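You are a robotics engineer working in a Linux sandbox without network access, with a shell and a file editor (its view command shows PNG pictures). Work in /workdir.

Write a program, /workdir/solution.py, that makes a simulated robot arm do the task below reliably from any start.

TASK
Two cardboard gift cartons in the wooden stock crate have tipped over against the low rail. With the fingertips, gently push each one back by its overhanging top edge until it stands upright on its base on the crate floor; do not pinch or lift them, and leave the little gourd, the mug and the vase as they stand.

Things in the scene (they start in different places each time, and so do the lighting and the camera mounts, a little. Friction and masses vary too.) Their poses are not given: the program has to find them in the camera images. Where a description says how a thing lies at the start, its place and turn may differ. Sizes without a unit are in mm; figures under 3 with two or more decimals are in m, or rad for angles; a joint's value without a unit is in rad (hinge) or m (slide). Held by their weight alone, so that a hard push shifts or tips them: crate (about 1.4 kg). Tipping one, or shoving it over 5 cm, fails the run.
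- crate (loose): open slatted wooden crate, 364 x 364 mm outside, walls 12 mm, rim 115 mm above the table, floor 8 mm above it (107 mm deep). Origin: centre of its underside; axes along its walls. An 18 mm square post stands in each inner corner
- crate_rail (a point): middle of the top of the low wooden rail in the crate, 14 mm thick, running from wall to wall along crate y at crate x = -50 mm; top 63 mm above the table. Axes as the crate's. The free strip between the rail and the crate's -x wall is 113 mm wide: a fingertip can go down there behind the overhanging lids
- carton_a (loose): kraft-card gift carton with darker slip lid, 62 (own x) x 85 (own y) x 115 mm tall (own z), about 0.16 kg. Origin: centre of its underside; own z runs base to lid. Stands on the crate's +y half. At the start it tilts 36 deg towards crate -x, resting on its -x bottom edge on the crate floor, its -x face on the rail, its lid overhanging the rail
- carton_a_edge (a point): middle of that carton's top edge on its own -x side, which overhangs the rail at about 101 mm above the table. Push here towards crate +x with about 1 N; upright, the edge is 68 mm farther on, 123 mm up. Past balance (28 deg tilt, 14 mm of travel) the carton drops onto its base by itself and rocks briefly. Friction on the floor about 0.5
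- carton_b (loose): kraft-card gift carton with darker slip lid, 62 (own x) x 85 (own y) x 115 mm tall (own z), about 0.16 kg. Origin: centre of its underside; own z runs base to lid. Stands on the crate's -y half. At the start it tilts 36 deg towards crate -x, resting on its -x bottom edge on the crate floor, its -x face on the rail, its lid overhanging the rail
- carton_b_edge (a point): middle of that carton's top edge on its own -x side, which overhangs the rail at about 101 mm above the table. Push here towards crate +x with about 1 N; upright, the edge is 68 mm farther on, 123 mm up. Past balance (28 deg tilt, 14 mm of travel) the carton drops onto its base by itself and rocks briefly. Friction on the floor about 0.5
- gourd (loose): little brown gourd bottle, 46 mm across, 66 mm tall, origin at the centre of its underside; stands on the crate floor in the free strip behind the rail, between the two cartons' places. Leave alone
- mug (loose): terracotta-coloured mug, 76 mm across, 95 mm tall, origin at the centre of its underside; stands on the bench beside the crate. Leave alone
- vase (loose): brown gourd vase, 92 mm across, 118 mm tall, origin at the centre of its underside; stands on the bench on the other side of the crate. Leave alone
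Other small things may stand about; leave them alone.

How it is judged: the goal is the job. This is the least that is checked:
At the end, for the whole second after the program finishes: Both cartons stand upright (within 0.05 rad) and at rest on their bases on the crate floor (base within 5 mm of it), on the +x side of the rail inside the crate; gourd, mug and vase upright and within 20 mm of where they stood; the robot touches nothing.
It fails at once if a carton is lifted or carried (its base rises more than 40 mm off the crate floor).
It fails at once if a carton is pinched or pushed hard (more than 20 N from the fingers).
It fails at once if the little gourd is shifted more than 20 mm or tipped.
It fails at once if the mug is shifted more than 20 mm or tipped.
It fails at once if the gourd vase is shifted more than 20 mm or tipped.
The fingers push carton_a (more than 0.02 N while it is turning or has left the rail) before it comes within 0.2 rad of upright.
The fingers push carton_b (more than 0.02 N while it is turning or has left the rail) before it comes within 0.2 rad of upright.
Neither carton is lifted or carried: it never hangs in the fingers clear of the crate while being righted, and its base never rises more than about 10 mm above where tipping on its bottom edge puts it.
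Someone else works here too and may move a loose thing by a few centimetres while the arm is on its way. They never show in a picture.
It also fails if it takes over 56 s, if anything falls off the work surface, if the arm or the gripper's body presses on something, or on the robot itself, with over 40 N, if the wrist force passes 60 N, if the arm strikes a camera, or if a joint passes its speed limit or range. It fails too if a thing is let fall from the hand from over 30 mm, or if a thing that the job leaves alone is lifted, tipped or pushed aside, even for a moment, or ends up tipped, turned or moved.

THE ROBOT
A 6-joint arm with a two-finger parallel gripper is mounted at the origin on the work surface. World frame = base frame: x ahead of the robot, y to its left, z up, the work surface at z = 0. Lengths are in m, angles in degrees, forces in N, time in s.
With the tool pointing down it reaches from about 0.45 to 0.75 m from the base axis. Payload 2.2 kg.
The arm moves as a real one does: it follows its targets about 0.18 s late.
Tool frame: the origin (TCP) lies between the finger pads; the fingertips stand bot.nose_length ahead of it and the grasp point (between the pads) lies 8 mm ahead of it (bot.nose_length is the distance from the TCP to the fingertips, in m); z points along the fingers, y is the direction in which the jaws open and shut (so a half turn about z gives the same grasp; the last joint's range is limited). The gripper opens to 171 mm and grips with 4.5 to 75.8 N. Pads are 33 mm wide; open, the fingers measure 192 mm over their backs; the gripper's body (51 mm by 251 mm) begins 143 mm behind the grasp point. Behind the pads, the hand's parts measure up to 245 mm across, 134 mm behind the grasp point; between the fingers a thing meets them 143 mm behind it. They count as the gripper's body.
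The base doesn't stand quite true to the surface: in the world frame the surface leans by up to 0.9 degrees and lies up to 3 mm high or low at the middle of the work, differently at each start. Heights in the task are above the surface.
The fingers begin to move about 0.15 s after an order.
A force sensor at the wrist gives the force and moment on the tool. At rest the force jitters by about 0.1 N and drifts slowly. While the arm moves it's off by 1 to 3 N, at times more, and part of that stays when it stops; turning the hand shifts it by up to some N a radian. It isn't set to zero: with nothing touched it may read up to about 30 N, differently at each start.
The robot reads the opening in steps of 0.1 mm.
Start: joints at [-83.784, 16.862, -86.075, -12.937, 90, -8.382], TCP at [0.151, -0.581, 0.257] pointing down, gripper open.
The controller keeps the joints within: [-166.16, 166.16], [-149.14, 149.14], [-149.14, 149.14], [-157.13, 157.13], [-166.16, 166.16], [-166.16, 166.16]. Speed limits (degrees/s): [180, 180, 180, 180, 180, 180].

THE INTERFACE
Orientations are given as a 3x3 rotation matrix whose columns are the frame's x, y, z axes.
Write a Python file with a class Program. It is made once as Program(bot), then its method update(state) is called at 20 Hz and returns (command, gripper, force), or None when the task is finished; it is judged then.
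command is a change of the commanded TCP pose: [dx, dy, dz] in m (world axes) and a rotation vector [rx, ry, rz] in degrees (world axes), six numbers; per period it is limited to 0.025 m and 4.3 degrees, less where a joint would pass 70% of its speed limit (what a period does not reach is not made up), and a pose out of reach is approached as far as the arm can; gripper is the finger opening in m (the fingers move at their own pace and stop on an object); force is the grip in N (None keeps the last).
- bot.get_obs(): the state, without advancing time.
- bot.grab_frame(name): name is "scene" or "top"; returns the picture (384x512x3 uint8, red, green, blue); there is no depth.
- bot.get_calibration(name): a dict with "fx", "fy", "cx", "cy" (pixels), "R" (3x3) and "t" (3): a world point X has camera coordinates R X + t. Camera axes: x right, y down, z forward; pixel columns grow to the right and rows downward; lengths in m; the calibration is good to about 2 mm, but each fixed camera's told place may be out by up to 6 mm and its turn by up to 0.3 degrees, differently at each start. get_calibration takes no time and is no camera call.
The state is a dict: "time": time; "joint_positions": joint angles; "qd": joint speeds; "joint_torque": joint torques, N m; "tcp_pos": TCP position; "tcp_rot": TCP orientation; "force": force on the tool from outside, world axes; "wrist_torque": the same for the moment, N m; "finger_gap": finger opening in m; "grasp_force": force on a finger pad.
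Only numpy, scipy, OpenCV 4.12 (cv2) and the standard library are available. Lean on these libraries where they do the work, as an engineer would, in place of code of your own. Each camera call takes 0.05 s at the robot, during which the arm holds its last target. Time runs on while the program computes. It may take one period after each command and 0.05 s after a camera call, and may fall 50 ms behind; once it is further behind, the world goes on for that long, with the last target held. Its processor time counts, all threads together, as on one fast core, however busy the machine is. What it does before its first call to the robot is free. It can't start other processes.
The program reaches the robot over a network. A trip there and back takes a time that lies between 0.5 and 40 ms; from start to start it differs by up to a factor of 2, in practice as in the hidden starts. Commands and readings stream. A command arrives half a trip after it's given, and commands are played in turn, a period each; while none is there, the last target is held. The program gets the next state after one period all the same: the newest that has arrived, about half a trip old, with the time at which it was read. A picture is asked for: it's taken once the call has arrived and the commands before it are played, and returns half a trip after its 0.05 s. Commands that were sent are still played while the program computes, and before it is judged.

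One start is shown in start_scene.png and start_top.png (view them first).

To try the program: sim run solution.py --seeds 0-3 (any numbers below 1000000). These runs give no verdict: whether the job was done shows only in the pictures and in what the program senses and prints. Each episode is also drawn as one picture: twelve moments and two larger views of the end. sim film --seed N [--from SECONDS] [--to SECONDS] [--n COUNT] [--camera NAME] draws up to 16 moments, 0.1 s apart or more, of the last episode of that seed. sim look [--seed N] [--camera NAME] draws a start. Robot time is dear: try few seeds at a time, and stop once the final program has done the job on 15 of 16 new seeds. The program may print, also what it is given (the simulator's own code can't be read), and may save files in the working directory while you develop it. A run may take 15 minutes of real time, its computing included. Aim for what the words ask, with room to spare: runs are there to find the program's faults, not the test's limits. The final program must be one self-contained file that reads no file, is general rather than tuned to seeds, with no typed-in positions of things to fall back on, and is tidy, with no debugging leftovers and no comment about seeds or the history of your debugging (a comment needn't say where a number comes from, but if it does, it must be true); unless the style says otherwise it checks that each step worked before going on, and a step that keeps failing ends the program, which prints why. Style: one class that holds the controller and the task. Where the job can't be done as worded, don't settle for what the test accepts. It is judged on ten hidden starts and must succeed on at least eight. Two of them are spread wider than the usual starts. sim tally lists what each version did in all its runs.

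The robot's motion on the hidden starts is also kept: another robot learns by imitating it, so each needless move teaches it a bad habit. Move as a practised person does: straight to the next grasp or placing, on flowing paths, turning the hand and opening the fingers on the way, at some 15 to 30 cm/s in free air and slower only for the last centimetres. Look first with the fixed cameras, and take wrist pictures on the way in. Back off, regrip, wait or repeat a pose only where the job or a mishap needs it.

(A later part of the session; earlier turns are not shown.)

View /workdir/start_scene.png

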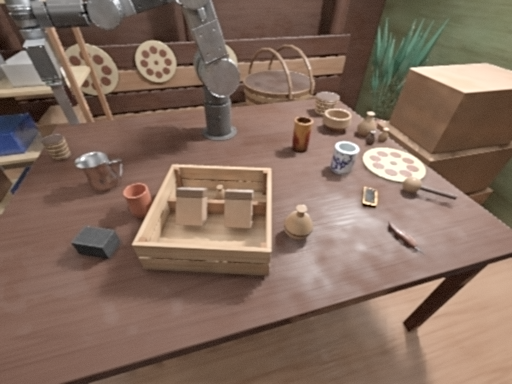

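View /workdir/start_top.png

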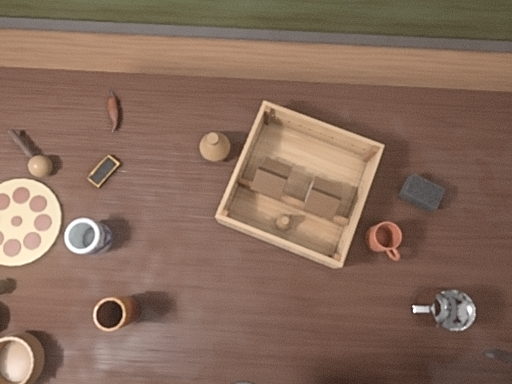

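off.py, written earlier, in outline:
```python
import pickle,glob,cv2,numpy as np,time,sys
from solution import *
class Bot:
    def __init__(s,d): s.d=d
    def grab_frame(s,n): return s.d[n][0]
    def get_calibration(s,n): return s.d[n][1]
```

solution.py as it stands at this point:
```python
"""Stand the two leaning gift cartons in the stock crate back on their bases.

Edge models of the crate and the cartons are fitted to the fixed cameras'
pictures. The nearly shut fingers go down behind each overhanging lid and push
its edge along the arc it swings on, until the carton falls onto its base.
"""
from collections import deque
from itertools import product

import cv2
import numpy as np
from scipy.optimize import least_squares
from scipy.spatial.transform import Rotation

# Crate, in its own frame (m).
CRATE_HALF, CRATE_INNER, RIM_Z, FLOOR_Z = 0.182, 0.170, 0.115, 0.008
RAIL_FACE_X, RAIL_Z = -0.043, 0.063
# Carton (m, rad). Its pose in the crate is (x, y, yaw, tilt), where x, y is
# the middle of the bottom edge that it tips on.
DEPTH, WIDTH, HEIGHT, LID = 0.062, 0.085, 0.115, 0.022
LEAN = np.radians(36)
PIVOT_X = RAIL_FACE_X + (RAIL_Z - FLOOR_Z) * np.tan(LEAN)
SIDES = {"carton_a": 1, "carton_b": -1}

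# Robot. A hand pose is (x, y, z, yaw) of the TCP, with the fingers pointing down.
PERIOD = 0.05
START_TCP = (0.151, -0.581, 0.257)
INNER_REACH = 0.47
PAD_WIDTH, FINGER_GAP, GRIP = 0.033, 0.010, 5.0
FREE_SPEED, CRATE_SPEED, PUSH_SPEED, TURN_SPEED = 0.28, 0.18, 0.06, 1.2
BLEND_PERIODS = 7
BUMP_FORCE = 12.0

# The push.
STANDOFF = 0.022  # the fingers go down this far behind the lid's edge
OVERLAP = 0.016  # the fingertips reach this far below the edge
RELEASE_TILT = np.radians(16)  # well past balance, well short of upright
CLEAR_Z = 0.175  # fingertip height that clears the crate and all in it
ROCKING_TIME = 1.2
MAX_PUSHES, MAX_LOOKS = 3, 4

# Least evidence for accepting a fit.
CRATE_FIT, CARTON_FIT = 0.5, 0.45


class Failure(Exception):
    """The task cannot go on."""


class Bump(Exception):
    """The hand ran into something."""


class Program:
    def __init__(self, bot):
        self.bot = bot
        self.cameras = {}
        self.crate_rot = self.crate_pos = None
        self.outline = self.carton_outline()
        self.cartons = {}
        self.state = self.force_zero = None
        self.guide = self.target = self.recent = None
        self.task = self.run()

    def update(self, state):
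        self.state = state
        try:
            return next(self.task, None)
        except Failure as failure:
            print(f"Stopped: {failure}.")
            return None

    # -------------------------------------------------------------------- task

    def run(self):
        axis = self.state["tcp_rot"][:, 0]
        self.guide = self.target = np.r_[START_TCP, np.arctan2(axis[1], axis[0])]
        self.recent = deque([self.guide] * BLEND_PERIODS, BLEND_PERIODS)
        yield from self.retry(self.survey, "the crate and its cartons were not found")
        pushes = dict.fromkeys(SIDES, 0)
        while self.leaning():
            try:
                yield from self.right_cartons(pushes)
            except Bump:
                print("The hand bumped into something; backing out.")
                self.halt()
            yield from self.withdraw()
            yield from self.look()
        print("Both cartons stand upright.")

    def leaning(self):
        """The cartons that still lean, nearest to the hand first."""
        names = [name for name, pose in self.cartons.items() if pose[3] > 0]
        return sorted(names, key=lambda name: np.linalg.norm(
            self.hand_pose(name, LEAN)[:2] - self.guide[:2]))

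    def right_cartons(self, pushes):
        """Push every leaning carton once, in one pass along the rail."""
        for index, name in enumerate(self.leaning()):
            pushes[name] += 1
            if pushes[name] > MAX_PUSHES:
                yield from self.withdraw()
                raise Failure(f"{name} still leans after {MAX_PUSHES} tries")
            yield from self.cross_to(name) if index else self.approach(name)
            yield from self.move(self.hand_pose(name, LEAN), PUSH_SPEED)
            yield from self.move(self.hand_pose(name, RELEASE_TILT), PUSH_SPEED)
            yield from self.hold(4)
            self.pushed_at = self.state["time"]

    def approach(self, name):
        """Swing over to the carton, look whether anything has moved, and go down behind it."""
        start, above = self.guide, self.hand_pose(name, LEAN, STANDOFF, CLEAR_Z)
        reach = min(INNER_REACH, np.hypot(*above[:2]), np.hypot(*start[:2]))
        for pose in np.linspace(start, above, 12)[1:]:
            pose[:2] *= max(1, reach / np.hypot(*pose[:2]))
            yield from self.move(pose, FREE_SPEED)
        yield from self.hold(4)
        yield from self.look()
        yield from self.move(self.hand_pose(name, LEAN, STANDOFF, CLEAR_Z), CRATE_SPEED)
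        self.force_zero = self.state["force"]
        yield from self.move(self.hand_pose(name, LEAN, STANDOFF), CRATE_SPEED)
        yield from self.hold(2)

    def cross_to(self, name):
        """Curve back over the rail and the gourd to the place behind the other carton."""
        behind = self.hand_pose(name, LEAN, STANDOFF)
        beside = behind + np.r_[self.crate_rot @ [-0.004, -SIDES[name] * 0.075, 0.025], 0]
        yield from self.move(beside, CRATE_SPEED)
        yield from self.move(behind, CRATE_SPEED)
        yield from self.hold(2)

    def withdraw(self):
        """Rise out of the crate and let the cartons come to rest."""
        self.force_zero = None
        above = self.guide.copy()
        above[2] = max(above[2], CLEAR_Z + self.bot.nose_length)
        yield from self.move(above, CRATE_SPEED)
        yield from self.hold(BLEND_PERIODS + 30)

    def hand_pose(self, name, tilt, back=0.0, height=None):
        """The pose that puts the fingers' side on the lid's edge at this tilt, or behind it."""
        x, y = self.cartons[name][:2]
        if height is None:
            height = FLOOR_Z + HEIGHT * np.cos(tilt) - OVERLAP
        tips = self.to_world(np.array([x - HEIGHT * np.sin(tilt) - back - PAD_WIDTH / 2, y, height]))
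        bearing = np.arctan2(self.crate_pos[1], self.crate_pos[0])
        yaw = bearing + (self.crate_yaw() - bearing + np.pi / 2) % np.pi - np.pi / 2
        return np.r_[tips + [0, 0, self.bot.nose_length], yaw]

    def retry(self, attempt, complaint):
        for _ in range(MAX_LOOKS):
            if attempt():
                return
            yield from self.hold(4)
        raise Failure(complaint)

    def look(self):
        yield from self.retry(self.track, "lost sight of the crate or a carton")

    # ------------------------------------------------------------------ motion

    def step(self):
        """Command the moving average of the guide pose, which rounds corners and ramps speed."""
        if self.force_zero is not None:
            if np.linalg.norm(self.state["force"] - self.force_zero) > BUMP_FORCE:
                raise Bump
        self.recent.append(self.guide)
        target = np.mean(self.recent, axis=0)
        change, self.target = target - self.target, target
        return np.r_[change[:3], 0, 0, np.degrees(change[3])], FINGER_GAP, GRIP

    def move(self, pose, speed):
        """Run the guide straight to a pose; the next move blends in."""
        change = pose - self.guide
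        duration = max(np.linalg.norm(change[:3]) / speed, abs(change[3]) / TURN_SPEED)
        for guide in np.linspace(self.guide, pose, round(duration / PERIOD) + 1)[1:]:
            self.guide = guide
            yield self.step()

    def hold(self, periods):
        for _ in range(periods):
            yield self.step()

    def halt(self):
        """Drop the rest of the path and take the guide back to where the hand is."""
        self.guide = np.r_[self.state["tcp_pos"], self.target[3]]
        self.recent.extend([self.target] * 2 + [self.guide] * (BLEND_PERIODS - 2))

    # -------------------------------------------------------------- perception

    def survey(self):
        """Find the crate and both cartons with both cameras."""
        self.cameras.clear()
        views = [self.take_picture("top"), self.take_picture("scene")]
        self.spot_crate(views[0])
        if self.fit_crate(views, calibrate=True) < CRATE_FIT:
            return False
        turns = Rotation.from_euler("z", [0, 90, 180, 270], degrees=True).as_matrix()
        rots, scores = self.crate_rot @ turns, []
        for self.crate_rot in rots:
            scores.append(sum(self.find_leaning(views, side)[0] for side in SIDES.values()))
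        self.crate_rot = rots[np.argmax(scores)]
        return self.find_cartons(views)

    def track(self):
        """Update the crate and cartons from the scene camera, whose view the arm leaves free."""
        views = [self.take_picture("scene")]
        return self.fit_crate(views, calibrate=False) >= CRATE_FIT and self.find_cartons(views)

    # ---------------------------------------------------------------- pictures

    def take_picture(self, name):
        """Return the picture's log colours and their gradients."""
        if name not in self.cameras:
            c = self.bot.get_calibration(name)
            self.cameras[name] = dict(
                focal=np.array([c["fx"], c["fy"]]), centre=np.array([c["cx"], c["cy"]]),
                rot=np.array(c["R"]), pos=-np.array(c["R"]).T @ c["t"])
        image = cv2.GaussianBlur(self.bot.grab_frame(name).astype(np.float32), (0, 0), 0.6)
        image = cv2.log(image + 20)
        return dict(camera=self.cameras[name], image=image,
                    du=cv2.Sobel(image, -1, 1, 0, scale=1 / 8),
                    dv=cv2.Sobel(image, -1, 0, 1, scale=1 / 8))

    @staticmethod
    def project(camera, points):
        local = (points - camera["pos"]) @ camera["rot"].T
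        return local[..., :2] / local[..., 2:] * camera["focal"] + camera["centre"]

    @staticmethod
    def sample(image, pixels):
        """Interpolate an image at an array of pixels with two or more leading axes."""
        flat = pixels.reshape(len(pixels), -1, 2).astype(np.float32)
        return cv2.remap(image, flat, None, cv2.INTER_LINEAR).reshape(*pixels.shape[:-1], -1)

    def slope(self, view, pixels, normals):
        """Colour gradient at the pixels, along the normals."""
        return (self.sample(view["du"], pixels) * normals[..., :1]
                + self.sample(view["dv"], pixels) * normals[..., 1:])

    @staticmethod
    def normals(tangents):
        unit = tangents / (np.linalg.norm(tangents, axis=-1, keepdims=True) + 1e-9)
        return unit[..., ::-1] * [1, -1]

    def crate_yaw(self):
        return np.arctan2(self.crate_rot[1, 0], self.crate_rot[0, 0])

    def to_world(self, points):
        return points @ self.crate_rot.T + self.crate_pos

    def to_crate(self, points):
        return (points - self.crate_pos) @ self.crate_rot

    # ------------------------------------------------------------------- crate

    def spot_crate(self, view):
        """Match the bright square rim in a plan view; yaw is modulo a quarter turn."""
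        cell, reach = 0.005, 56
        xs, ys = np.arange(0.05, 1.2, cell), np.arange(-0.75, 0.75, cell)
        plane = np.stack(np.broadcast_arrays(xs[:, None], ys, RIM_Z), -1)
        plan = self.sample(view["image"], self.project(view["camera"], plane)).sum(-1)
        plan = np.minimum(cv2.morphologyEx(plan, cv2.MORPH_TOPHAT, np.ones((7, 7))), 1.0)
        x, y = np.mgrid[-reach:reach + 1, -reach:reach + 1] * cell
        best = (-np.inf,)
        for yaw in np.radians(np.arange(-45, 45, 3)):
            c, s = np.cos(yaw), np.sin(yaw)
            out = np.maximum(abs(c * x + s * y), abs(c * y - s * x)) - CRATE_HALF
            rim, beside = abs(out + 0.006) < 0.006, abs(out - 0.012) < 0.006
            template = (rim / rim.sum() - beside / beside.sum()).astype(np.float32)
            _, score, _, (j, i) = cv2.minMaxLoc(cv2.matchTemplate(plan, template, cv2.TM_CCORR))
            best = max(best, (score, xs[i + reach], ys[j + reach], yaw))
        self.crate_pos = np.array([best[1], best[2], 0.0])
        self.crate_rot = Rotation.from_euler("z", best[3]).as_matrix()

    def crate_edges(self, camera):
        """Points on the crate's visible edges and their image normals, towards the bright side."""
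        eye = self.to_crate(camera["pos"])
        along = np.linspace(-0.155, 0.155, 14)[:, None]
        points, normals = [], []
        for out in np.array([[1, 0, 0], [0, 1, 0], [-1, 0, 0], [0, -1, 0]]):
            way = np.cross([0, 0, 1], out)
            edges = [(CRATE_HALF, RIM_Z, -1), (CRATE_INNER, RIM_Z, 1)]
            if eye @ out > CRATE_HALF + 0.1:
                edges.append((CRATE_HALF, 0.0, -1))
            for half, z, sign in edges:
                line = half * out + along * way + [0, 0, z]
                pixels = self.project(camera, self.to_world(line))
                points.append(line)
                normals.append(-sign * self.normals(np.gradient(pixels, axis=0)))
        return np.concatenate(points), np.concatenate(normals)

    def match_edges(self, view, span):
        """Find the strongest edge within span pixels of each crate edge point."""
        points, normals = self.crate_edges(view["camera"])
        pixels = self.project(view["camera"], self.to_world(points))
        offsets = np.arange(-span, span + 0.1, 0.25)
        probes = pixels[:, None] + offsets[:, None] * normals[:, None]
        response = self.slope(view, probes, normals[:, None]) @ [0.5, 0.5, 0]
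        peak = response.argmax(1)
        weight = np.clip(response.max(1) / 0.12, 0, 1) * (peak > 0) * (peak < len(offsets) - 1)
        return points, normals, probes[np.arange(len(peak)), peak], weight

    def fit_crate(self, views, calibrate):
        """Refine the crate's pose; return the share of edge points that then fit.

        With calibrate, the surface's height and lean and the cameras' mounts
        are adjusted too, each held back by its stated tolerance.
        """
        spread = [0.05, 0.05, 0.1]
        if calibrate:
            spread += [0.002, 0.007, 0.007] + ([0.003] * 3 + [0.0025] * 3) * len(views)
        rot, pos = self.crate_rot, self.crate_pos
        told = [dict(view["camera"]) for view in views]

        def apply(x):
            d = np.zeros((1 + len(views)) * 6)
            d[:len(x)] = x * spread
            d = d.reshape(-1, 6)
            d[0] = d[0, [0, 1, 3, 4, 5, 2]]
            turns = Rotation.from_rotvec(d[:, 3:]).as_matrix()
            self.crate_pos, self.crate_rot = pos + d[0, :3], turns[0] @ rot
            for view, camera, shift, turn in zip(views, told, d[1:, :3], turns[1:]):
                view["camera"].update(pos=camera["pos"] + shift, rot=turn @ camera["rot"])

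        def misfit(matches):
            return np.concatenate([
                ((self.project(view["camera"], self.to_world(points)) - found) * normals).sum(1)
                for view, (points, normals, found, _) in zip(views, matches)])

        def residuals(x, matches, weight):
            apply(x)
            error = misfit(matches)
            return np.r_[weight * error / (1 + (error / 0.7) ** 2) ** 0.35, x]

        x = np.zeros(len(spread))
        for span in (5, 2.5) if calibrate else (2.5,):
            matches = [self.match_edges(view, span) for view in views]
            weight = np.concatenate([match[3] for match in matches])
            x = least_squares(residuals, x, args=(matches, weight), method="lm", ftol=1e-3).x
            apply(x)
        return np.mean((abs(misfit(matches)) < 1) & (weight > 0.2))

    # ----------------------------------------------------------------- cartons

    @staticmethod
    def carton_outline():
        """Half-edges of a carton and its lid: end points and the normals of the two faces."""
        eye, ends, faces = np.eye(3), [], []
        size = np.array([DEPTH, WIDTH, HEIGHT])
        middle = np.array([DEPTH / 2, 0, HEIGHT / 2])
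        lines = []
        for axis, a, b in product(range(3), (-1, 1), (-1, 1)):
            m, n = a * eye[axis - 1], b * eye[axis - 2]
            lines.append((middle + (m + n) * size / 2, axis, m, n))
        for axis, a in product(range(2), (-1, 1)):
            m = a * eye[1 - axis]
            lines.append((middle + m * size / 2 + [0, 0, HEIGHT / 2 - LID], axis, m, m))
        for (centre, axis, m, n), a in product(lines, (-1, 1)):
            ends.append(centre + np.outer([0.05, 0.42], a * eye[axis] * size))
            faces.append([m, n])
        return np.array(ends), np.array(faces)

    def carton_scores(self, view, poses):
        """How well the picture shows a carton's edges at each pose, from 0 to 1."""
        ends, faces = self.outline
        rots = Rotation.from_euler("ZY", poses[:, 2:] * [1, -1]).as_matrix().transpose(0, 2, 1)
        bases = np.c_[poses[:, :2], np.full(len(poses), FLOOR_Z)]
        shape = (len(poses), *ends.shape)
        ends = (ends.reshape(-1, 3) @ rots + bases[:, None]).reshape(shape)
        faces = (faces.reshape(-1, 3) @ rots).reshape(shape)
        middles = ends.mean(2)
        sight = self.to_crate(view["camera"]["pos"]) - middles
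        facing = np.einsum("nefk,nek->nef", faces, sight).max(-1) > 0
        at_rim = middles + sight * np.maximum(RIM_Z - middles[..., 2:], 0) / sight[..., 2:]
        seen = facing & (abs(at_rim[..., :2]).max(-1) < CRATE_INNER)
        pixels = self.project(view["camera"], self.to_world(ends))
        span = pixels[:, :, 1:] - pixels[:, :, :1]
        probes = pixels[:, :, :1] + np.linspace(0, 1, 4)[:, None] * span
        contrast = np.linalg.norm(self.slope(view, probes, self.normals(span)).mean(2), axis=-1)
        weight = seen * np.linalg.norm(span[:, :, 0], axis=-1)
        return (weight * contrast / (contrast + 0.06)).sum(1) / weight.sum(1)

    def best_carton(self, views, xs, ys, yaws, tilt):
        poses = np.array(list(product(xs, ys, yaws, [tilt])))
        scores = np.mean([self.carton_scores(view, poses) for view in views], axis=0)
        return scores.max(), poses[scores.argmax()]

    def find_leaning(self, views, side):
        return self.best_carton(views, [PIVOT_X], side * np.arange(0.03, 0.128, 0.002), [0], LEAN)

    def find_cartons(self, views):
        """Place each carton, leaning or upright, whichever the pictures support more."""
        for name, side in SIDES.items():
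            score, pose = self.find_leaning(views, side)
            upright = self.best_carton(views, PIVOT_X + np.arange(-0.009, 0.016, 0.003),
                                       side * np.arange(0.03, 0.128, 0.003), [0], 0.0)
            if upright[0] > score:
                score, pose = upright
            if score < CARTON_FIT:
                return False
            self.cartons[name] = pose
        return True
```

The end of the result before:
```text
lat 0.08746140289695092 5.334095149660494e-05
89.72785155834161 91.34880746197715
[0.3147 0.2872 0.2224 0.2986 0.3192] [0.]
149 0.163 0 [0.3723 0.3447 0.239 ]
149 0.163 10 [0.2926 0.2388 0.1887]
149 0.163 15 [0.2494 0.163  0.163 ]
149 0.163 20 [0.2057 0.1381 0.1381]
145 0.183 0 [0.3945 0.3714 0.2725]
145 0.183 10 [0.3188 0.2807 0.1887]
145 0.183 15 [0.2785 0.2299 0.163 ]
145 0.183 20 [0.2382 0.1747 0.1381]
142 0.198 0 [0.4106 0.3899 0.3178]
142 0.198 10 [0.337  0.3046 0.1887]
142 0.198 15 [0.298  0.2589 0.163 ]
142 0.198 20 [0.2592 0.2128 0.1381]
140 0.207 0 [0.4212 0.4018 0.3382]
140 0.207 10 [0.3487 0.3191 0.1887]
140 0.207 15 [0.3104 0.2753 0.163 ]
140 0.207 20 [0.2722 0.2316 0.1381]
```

```bash
cd /workdir; cat > tune.py <<'E'
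from off import *
import solution as S
cases=[]
for f in sorted(glob.glob('data/*.pkl')):
    d=pickle.load(open(f,'rb'));p=Program(Bot(d));assert p.survey();cases.append((p,[p.take_picture(n) for n in('top','scene')],LEAN))
for f in sorted(glob.glob('runs/*.pkl')):
    log,fr=pickle.load(open(f,'rb'))
    d={x[1]:(x[2],x[3]) for x in fr[:2]};p=Program(Bot(d));p.survey();d['scene']=fr[-1][2:];p.track();cases.append((p,[p.take_picture('scene')],0))
for lid in(.016,.019,.022,.025,.028,.031):
  for g in (0,.002,.004):
    S.LID=lid;S.WIDTH=.085+g;o=Program.carton_outline();r=[[],[]]
    for p,vs,t in cases:
        p.outline=o
        for k in 'ab':
            po=p.cartons['carton_'+k]
            r[t==0].append(p.best_carton(vs[-1:],po[0]+np.arange(-.004,.0041,.002),po[1]+np.arange(-.004,.0041,.002),[0],t)[0])
    print(lid,g,np.mean(r[0]).round(3),np.mean(r[1]).round(3))
out=[draw(p,'scene',p.bot.d['scene'][0],list(p.cartons.values())) for p,vs,t in cases[-4:]]
cv2.imwrite('m.png',np.vstack([np.hstack(out[:2]),np.hstack(out[2:])])[:,:,::-1])
E
python3 tune.py
```

View /workdir/m.png

```text
Traceback (most recent call last):
  File "/workdir/tune.py", line 16, in <module>
    r[t==0].append(p.best_carton(vs[-1:],po[0]+np.arange(-.004,.0041,.002),po[1]+np.arange(-.004,.0041,.002),[0],t)[0])
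    ~^^^^^^
TypeError: list indices must be integers or slices, not numpy.bool
```

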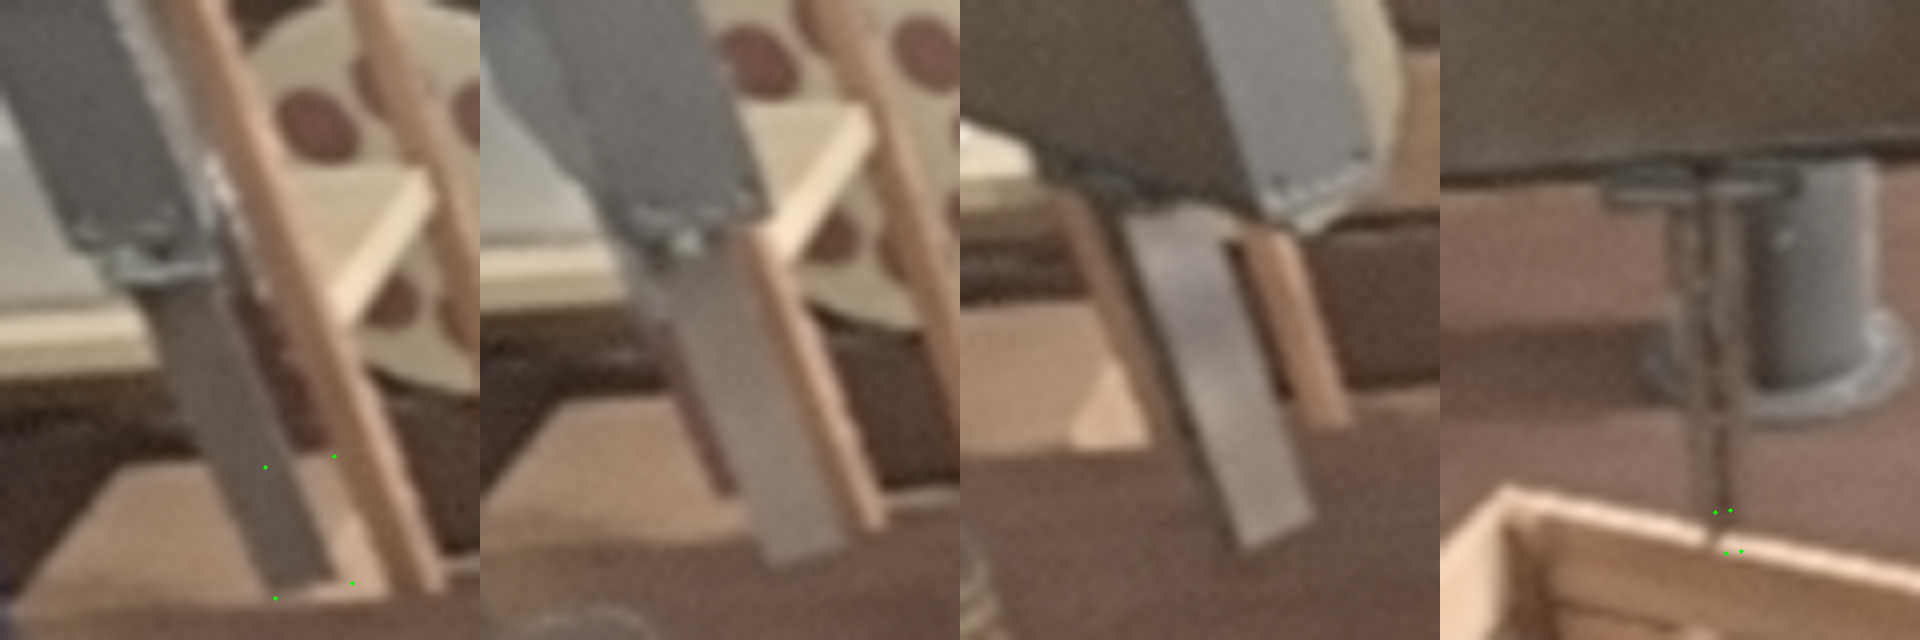

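```bash
cd /workdir; sed -i 's/r\[t==0\]/r[int(t==0)]/' tune.py; python3 tune.py
```

View /workdir/m.png

```text
0.016 0 0.605 0.657
0.016 0.002 0.607 0.658
0.016 0.004 0.605 0.655
0.019 0 0.641 0.671
0.019 0.002 0.643 0.671
0.019 0.004 0.64 0.668
0.022 0 0.67 0.678
0.022 0.002 0.672 0.678
0.022 0.004 0.671 0.674
0.025 0 0.679 0.679
0.025 0.002 0.681 0.678
0.025 0.004 0.68 0.675
0.028 0 0.676 0.673
0.028 0.002 0.678 0.674
0.028 0.004 0.677 0.67
0.031 0 0.661 0.662
0.031 0.002 0.663 0.664
0.031 0.004 0.662 0.66
```

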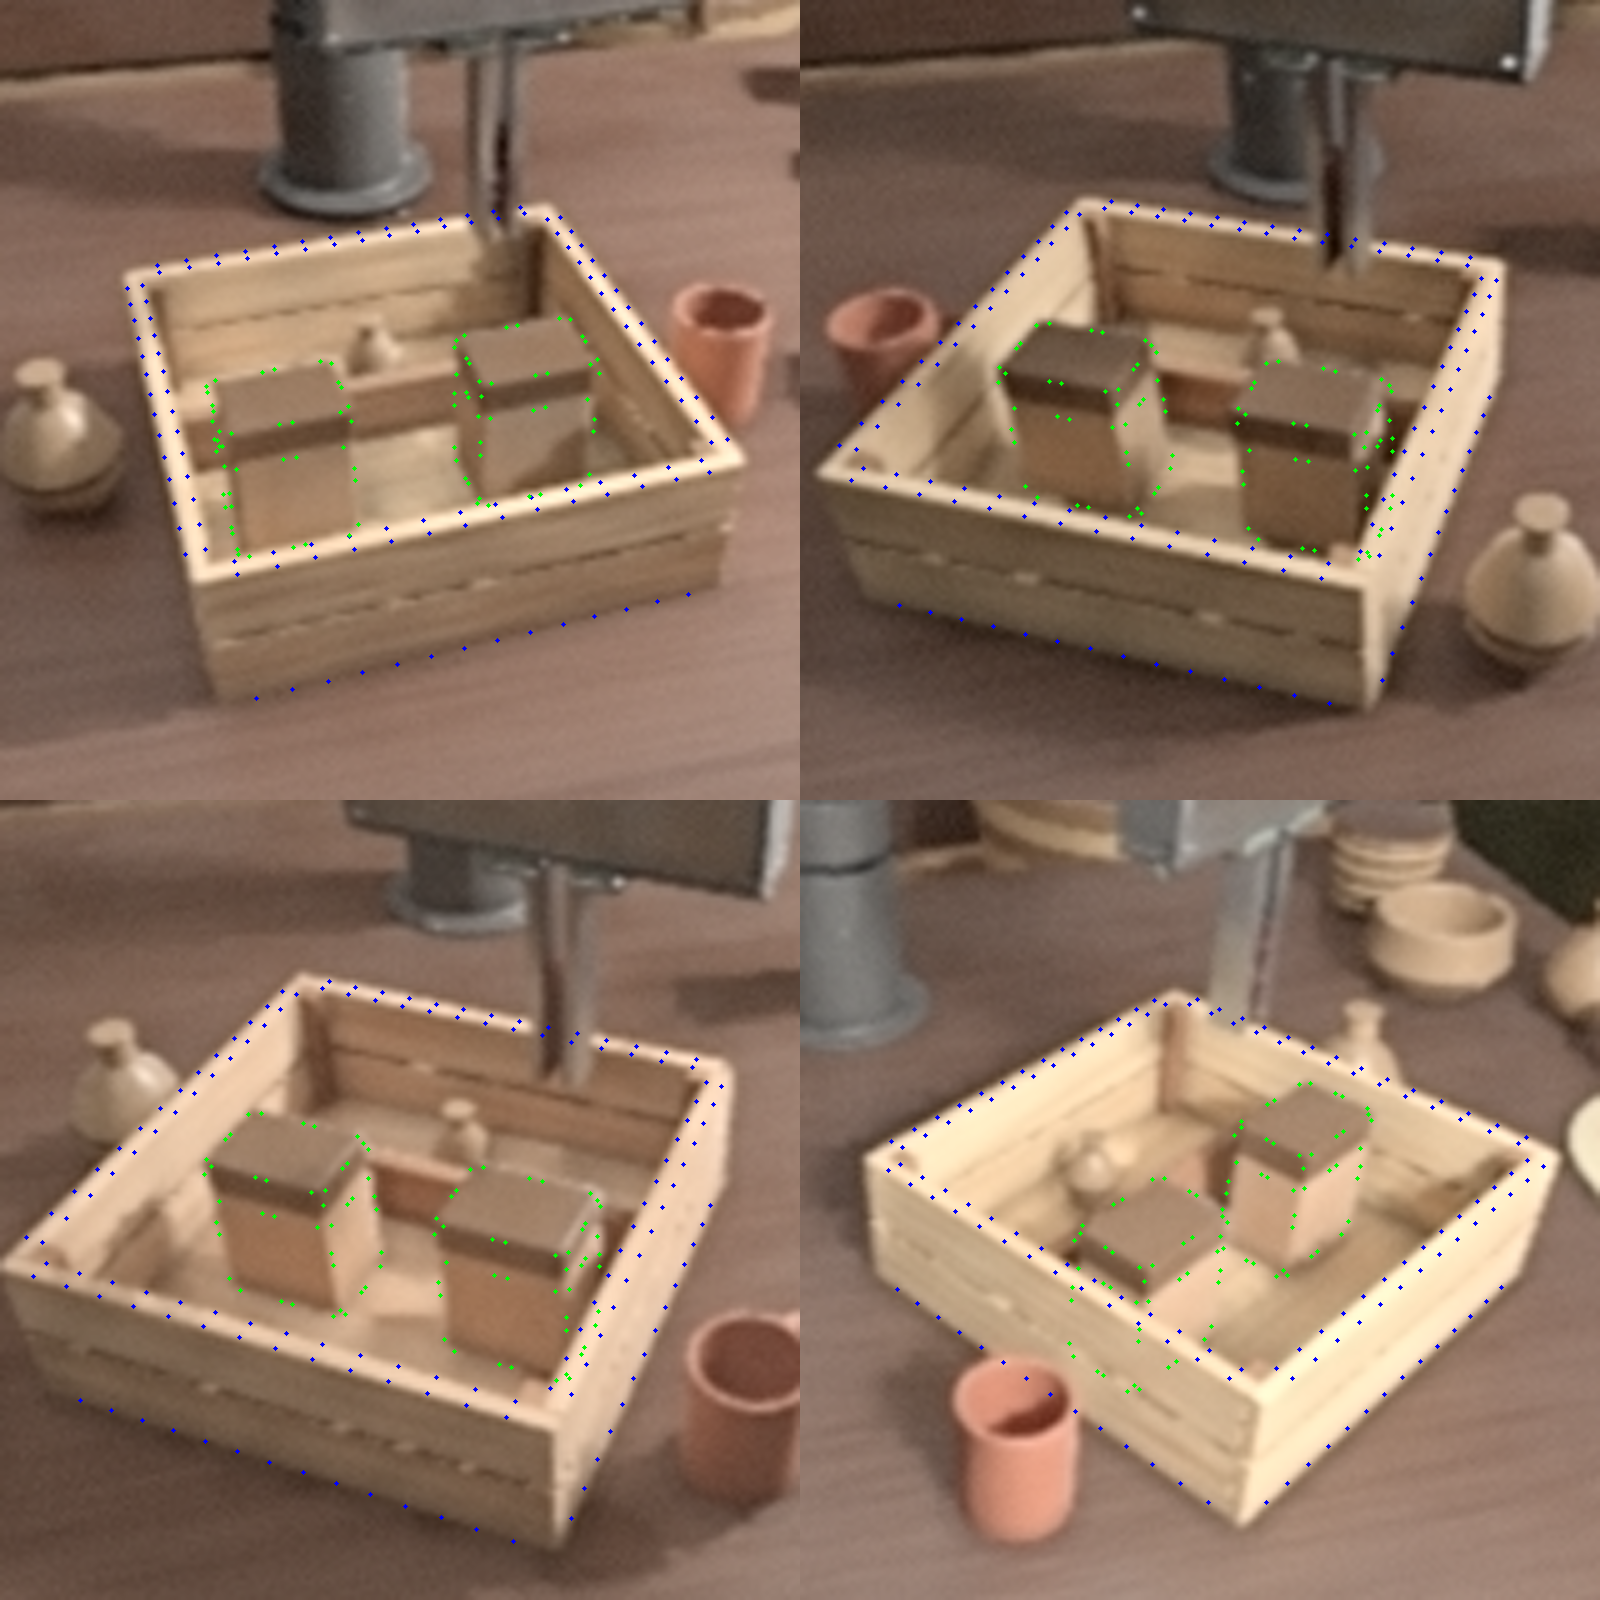

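```bash
cd /workdir; python3 - <<'E'
s=open('solution.py').read()
head='''"""Stand the two leaning gift cartons in the stock crate back on their bases.

Edge models of the crate and the cartons are fitted to the fixed cameras'
pictures. The nearly shut fingers go down behind each overhanging lid and push
its edge along the arc it swings on, until the carton falls onto its base.
Lengths are in m and angles in rad.
"""
from collections import deque
from itertools import product

import cv2
import numpy as np
from scipy.optimize import least_squares
from scipy.spatial.transform import Rotation

# The crate, in its own frame.
CRATE_HALF, CRATE_INNER, RIM_Z, FLOOR_Z = 0.182, 0.170, 0.115, 0.008
RAIL_FACE_X, RAIL_Z = -0.043, 0.063

# A carton. Its pose in the crate is (x, y, yaw, tilt), where x, y is the
# middle of the bottom edge that it tips on.
DEPTH, WIDTH, HEIGHT, LID = 0.062, 0.085, 0.115, 0.025
LEAN = np.radians(36)
PIVOT_X = RAIL_FACE_X + (RAIL_Z - FLOOR_Z) * np.tan(LEAN)
SIDES = {"carton_a": 1, "carton_b": -1}

# The robot. A hand pose is (x, y, z, yaw, pitch) of the TCP; at zero pitch the
# fingers point straight down.
PERIOD = 0.05
START_TCP = (0.151, -0.581, 0.257)
INNER_REACH = 0.41  # nearer to the base, the hand is pitched to spare the elbow
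REACH_PER_PITCH, MAX_PITCH = 0.42, np.radians(22)
PAD_WIDTH, FINGER_GAP, GRIP = 0.033, 0.010, 5.0
FREE_SPEED, CRATE_SPEED, PUSH_SPEED, TURN_SPEED = 0.28, 0.18, 0.06, 1.2
BLEND_PERIODS = 7
BUMP_FORCE = 12.0

# The push.
STANDOFF = 0.022  # the fingers go down this far behind the lid's edge
OVERLAP = 0.016  # the fingertips reach this far below the edge
CLEAR_Z = 0.175  # a fingertip height that clears the crate and all in it
RELEASE_TILT = np.radians(16)  # well past balance, well short of upright
ROCKING_PERIODS = 8
MAX_PASSES, MAX_LOOKS = 4, 4

# The least evidence on which a fit is accepted.
CRATE_FIT, CARTON_FIT = 0.45, 0.45


class Failure(Exception):
    """The task cannot go on."""


class Mishap(Exception):
    """The hand must leave the crate and start over."""


class Program:
    def __init__(self, bot):
        self.bot = bot
        self.cameras, self.cartons = {}, {}
        self.crate_rot = self.crate_pos = None
        self.outline = self.carton_outline()
        self.state = self.force_zero = None
        self.guide = self.target = self.recent = None
        self.task = self.run()

    def update(self, state):
        self.state = state
        try:
            return next(self.task, None)
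        except Failure as failure:
            print(f"Stopped: {failure}.")
            return None

    # -------------------------------------------------------------------- task

    def run(self):
        axis = self.state["tcp_rot"][:, 0]
        self.guide = self.target = np.r_[START_TCP, np.arctan2(axis[1], axis[0]), 0]
        self.recent = deque([self.guide] * BLEND_PERIODS, BLEND_PERIODS)
        yield from self.insist(self.survey, "the crate and its cartons were not found")
        for _ in range(MAX_PASSES):
            if not self.leaning():
                break
            try:
                for index, name in enumerate(self.leaning()):
                    yield from self.cross_to(name) if index else self.approach(name)
                    yield from self.push(name)
            except Mishap as mishap:
                print(f"Backing out: {mishap}.")
            yield from self.withdraw()
            yield from self.insist(self.track, "the crate or a carton is out of sight")
        if self.leaning():
            raise Failure(f"{' and '.join(self.leaning())} not upright after {MAX_PASSES} tries")
        print("Both cartons stand upright.")

    def insist(self, look, complaint):
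        """Repeat a look until it succeeds."""
        for _ in range(MAX_LOOKS):
            if look():
                return
            yield from self.hold(4)
        raise Failure(complaint)

    def leaning(self):
        """The cartons that still lean, nearest to the hand first."""
        names = [name for name, pose in self.cartons.items() if pose[3] > 0]
        return sorted(names, key=lambda name: np.linalg.norm(
            self.hand_pose(name, LEAN)[:2] - self.guide[:2]))

    def approach(self, name):
        """Swing over to the carton, see whether anything has moved, and go down behind it."""
        above = self.hand_pose(name, LEAN, STANDOFF, CLEAR_Z)
        reach = min(INNER_REACH, np.hypot(*above[:2]), np.hypot(*self.guide[:2]))
        for pose in np.linspace(self.guide, above, 40)[1:]:
            pose[:2] *= max(1, reach / np.hypot(*pose[:2]))
            yield from self.move(pose, FREE_SPEED)
        yield from self.hold(3)
        yield from self.insist(self.track, "the crate or a carton is out of sight")
        above = self.hand_pose(name, LEAN, STANDOFF, CLEAR_Z)
        if np.linalg.norm(above[:3] - self.guide[:3]) > STANDOFF / 2:
            yield from self.move(above, CRATE_SPEED)
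        self.force_zero = self.state["force"]
        yield from self.move(self.hand_pose(name, LEAN, STANDOFF), CRATE_SPEED)

    def cross_to(self, name):
        """Curve back over the rail and the gourd to the place behind the other carton."""
        behind = self.hand_pose(name, LEAN, STANDOFF)
        beside = behind + np.r_[self.crate_rot @ [-0.004, -SIDES[name] * 0.075, 0.025], 0, 0]
        yield from self.move(beside, CRATE_SPEED)
        yield from self.move(behind, CRATE_SPEED)

    def push(self, name):
        """Check that the fingers are behind the lid, then swing its edge past balance."""
        yield from self.hold(1)
        if not self.track():
            raise Mishap("the crate or a carton is out of sight")
        if name not in self.leaning():
            raise Mishap(f"{name} no longer leans")
        contact = self.hand_pose(name, LEAN)
        ahead, aside, _ = (contact[:3] - self.guide[:3]) @ self.crate_rot
        if ahead < 0.004:
            raise Mishap(f"{name} has moved")
        if abs(aside) > WIDTH / 5:
            yield from self.move(self.hand_pose(name, LEAN, STANDOFF), CRATE_SPEED)
        yield from self.move(contact, PUSH_SPEED)
        yield from self.move(self.hand_pose(name, RELEASE_TILT), PUSH_SPEED)
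        yield from self.hold(3)

    def withdraw(self):
        """Rise out of the crate and let the cartons come to rest."""
        self.force_zero = None
        above = self.guide.copy()
        above[2] = max(above[2], CLEAR_Z + self.bot.nose_length)
        yield from self.move(above, CRATE_SPEED)
        yield from self.hold(BLEND_PERIODS + ROCKING_PERIODS)
        if np.linalg.norm(self.state["tcp_pos"] - self.target[:3]) > 0.02:
            raise Failure("the hand does not follow its commands")

    def hand_pose(self, name, tilt, back=0.0, height=None):
        """The pose that puts the fingers' narrow side on the lid's edge at this tilt.

        back moves it towards the crate's -x wall; height sets the fingertips' height.
        """
        x, y = self.cartons[name][:2]
        bearing = np.arctan2(self.crate_pos[1], self.crate_pos[0])
        askew = (self.crate_yaw() - bearing + np.pi / 2) % np.pi - np.pi / 2
        rearmost = self.to_world([x - HEIGHT * np.sin(LEAN) - STANDOFF - PAD_WIDTH / 2, y, 0])
        lack = INNER_REACH - np.hypot(*rearmost[:2])
        pitch = np.clip(lack / (REACH_PER_PITCH * np.cos(askew)), 0, MAX_PITCH)
        z = FLOOR_Z + HEIGHT * np.cos(tilt) if height is None else height + OVERLAP
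        edge = self.to_world([x - HEIGHT * np.sin(tilt) - back, y, z])
        angles = [bearing + askew, pitch]
        side = -PAD_WIDTH / 2 * np.sign(np.cos(angles[0] - self.crate_yaw()))
        offset = Rotation.from_euler("ZY", angles).apply([side, 0, self.bot.nose_length - OVERLAP])
        return np.r_[edge + offset, angles]

    # ------------------------------------------------------------------ motion

    def step(self):
        """Command the moving average of the guide pose, which rounds corners and ramps speed."""
        if self.force_zero is not None:
            if np.linalg.norm(self.state["force"] - self.force_zero) > BUMP_FORCE:
                self.guide = np.r_[self.state["tcp_pos"], self.target[3:]]
                self.recent.extend([self.target] + [self.guide] * (BLEND_PERIODS - 1))
                raise Mishap("the hand bumped into something")
        self.recent.append(self.guide)
        old, self.target = self.target, np.mean(self.recent, axis=0)
        turn = Rotation.from_euler("ZY", self.target[3:]) * Rotation.from_euler("ZY", old[3:]).inv()
        return np.r_[self.target[:3] - old[:3], turn.as_rotvec(degrees=True)], FINGER_GAP, GRIP

    def move(self, pose, speed):
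        """Run the guide straight to a pose; the next move blends in."""
        change = pose - self.guide
        duration = max(np.linalg.norm(change[:3]) / speed, abs(change[3:]).max() / TURN_SPEED)
        for self.guide in np.linspace(self.guide, pose, round(duration / PERIOD) + 1)[1:]:
            yield self.step()

    def hold(self, periods):
        for _ in range(periods):
            yield self.step()

'''
s=head+s[s.index('    # -------------------------------------------------------------- perception'):]
# transit: evenly spaced guide poses along the bent line
s=s.replace('''        for pose in np.linspace(self.guide, above, 40)[1:]:
            pose[:2] *= max(1, reach / np.hypot(*pose[:2]))
            yield from self.move(pose, FREE_SPEED)
''','''        for pose in self.line_to(above, FREE_SPEED):
            pose[:2] *= max(1, reach / np.hypot(*pose[:2]))
            yield self.step(pose)
''')
s=s.replace('''    def step(self):
        """Command the moving average of the guide pose, which rounds corners and ramps speed."""
''','''    def step(self, guide):
        """Command the moving average of the guide poses, which rounds corners and ramps speed."""
''').replace('''        self.recent.append(self.guide)
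''','''        self.guide = guide
        self.recent.append(guide)
''')
a=s.index('    def move(self');b=s.index('    # -------------------------------------------------------------- perception')
s=s[:a]+'''    def line_to(self, pose, speed):
        """Guide poses on the straight line to a pose, one for each period."""
        change = pose - self.guide
        duration = max(np.linalg.norm(change[:3]) / speed, abs(change[3:]).max() / TURN_SPEED)
        return np.linspace(self.guide, pose, round(duration / PERIOD) + 1)[1:]

    def move(self, pose, speed):
        """Run the guide to a pose; the next move blends in."""
        for guide in self.line_to(pose, speed):
            yield self.step(guide)

    def hold(self, periods):
        for _ in range(periods):
            yield self.step(self.guide)

'''+s[b:]
s=s.replace("self.spot_crate(views[0])\n","self.spot_crate(views[0], centre=(0.6, 0.0), extent=0.45, yaws=np.radians(np.arange(-45, 45, 3)))\n".replace("views[0], centre=(0.6, 0.0), extent=0.45, yaws=","views[0], WORK_CENTRE, WORK_EXTENT, "))
s=s.replace("PERIOD = 0.05\n","PERIOD = 0.05\nWORK_CENTRE, WORK_EXTENT = (0.6, 0.0), 0.45  # the square in front that is searched\n")
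s=s.replace('''        views = [self.take_picture("scene")]
        return self.fit_crate(views, calibrate=False) >= CRATE_FIT and self.find_cartons(views)
''','''        views = [self.take_picture("scene")]
        known = self.crate_pos, self.crate_rot
        self.spot_crate(views[0], self.crate_pos[:2], 0.08,
                        self.crate_yaw() + np.radians(np.arange(-18, 19, 3)))
        if self.fit_crate(views, calibrate=False) >= CRATE_FIT and self.find_cartons(views):
            return True
        self.crate_pos, self.crate_rot = known
        return False
''')
s=s.replace("        self.cameras.clear()\n","        self.cameras.clear()\n        self.crate_pos, self.crate_rot = np.zeros(3), np.eye(3)\n")
a=s.index('    def spot_crate');b=s.index('        plane = ')
s=s[:a]+'''    def spot_crate(self, view, centre, extent, yaws):
        """Place the crate roughly, by matching its bright square rim in a plan view."""
        cell, reach = 0.005, 56
        half = round(extent / cell) + reach
        xs, ys = np.add.outer(centre, np.arange(-half, half + 1) * cell)
'''+s[b:]
s=s.replace("for yaw in np.radians(np.arange(-45, 45, 3)):","for yaw in yaws:")
s=s.replace('''        self.crate_pos = np.array([best[1], best[2], 0.0])
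        self.crate_rot = Rotation.from_euler("z", best[3]).as_matrix()
''','''        _, x, y, yaw = best
        self.crate_pos = np.array([x, y, self.crate_pos[2]])
        self.crate_rot = self.crate_rot @ Rotation.from_euler("z", yaw - self.crate_yaw()).as_matrix()
''')
s=s.replace("for span in (5, 2.5) if calibrate else (2.5,):","for span in (5 if calibrate else 3, 2.5):")
s=s.replace("return points @ self.crate_rot.T + self.crate_pos","return np.asarray(points) @ self.crate_rot.T + self.crate_pos")
s=s.replace("PIVOT_X + np.arange(-0.009, 0.016, 0.003)","PIVOT_X + np.arange(-0.012, 0.025, 0.004)")
open('solution.py','w').write(s)
E
cat > marg.py <<'E'
from off import *
rng=np.random.default_rng(0)
def margins(p,v):
    o=[]
    for side in(1,-1):
        l=p.find_leaning(v,side)[0];u=p.best_carton(v,PIVOT_X+np.arange(-.012,.025,.004),side*np.arange(.03,.128,.003),[0],0.)[0];o.append('%.2f/%.2f'%(l,u))
    return o
def test(p,fr):
    p.bot.d['scene']=fr;pos,rot=p.crate_pos,p.crate_rot;e=[];T=[]
    p.track();pos,rot=p.crate_pos,p.crate_rot;y=p.crate_yaw()
    for k in range(4):
        p.crate_pos=pos+np.r_[rng.uniform(-.05,.05,2),0];p.crate_rot=rot@Rotation.from_euler('z',rng.uniform(-.2,.2)).as_matrix()
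        t=time.time();ok=p.track();T.append(time.time()-t);e.append([np.linalg.norm(p.crate_pos-pos)*1000,abs(p.crate_yaw()-y)*57.3,not ok])
    p.crate_pos,p.crate_rot=pos,rot
    v=[p.take_picture('scene')]
    print('   ',np.max(e,0).round(1),'fit %.2f'%p.fit_crate(v,False),margins(p,v),'%.0f ms'%(1000*np.mean(T)))
if len(sys.argv)==1:
  for f in sorted(glob.glob('data/*.pkl')):
    d=pickle.load(open(f,'rb'));p=Program(Bot(d));assert p.survey();test(p,d['scene'])
for f in sys.argv[1:] or sorted(glob.glob('runs/*.pkl')):
    log,fr=pickle.load(open(f,'rb'));print(f)
    d={x[1]:(x[2],x[3]) for x in fr[:2]};p=Program(Bot(d));p.survey()
    for x in fr[2:]: test(p,x[2:])
E
python3 marg.py
```

```text
    [0.2 0.2 0. ] fit 0.69 ['0.64/0.54', '0.66/0.45'] 51 ms
    [0.2 0.1 0. ] fit 0.77 ['0.67/0.47', '0.71/0.42'] 49 ms
    [0.4 0.1 0. ] fit 0.59 ['0.73/0.52', '0.68/0.55'] 52 ms
    [0.2 0.1 0. ] fit 0.66 ['0.60/0.33', '0.60/0.34'] 50 ms
    [0.3 0.1 0. ] fit 0.57 ['0.76/0.52', '0.73/0.52'] 50 ms
    [0.3 0.  0. ] fit 0.63 ['0.62/0.48', '0.69/0.46'] 56 ms
    [0.2 0.1 0. ] fit 0.66 ['0.63/0.45', '0.74/0.52'] 55 ms
    [0.2 0.1 0. ] fit 0.70 ['0.58/0.46', '0.58/0.43'] 54 ms
    [0.2 0.1 0. ] fit 0.83 ['0.71/0.39', '0.70/0.40'] 49 ms
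    [0.2 0.  0. ] fit 0.69 ['0.63/0.52', '0.65/0.44'] 54 ms
    [0.2 0.  0. ] fit 0.85 ['0.75/0.47', '0.64/0.44'] 49 ms
    [0.1 0.1 0. ] fit 0.64 ['0.69/0.52', '0.67/0.46'] 49 ms
runs/21591937308.pkl
    [0.2 0.1 0. ] fit 0.60 ['0.74/0.53', '0.69/0.56'] 49 ms
    [0.3 0.  0. ] fit 0.63 ['0.44/0.73', '0.49/0.69'] 50 ms
runs/21592131355.pkl
    [0.5 0.1 0. ] fit 0.68 ['0.64/0.53', '0.67/0.46'] 55 ms
    [0.3 0.1 0. ] fit 0.67 ['0.51/0.71', '0.49/0.72'] 59 ms
runs/21592779704.pkl
    [0.3 0.1 0. ] fit 0.79 ['0.68/0.48', '0.71/0.42'] 52 ms
    [0.2 0.  0. ] fit 0.76 ['0.50/0.66', '0.39/0.71'] 51 ms
runs/21592946301.pkl
    [0.2 0.1 0. ] fit 0.66 ['0.60/0.33', '0.62/0.34'] 52 ms
    [0.1 0.1 0. ] fit 0.65 ['0.42/0.63', '0.42/0.56'] 54 ms
```

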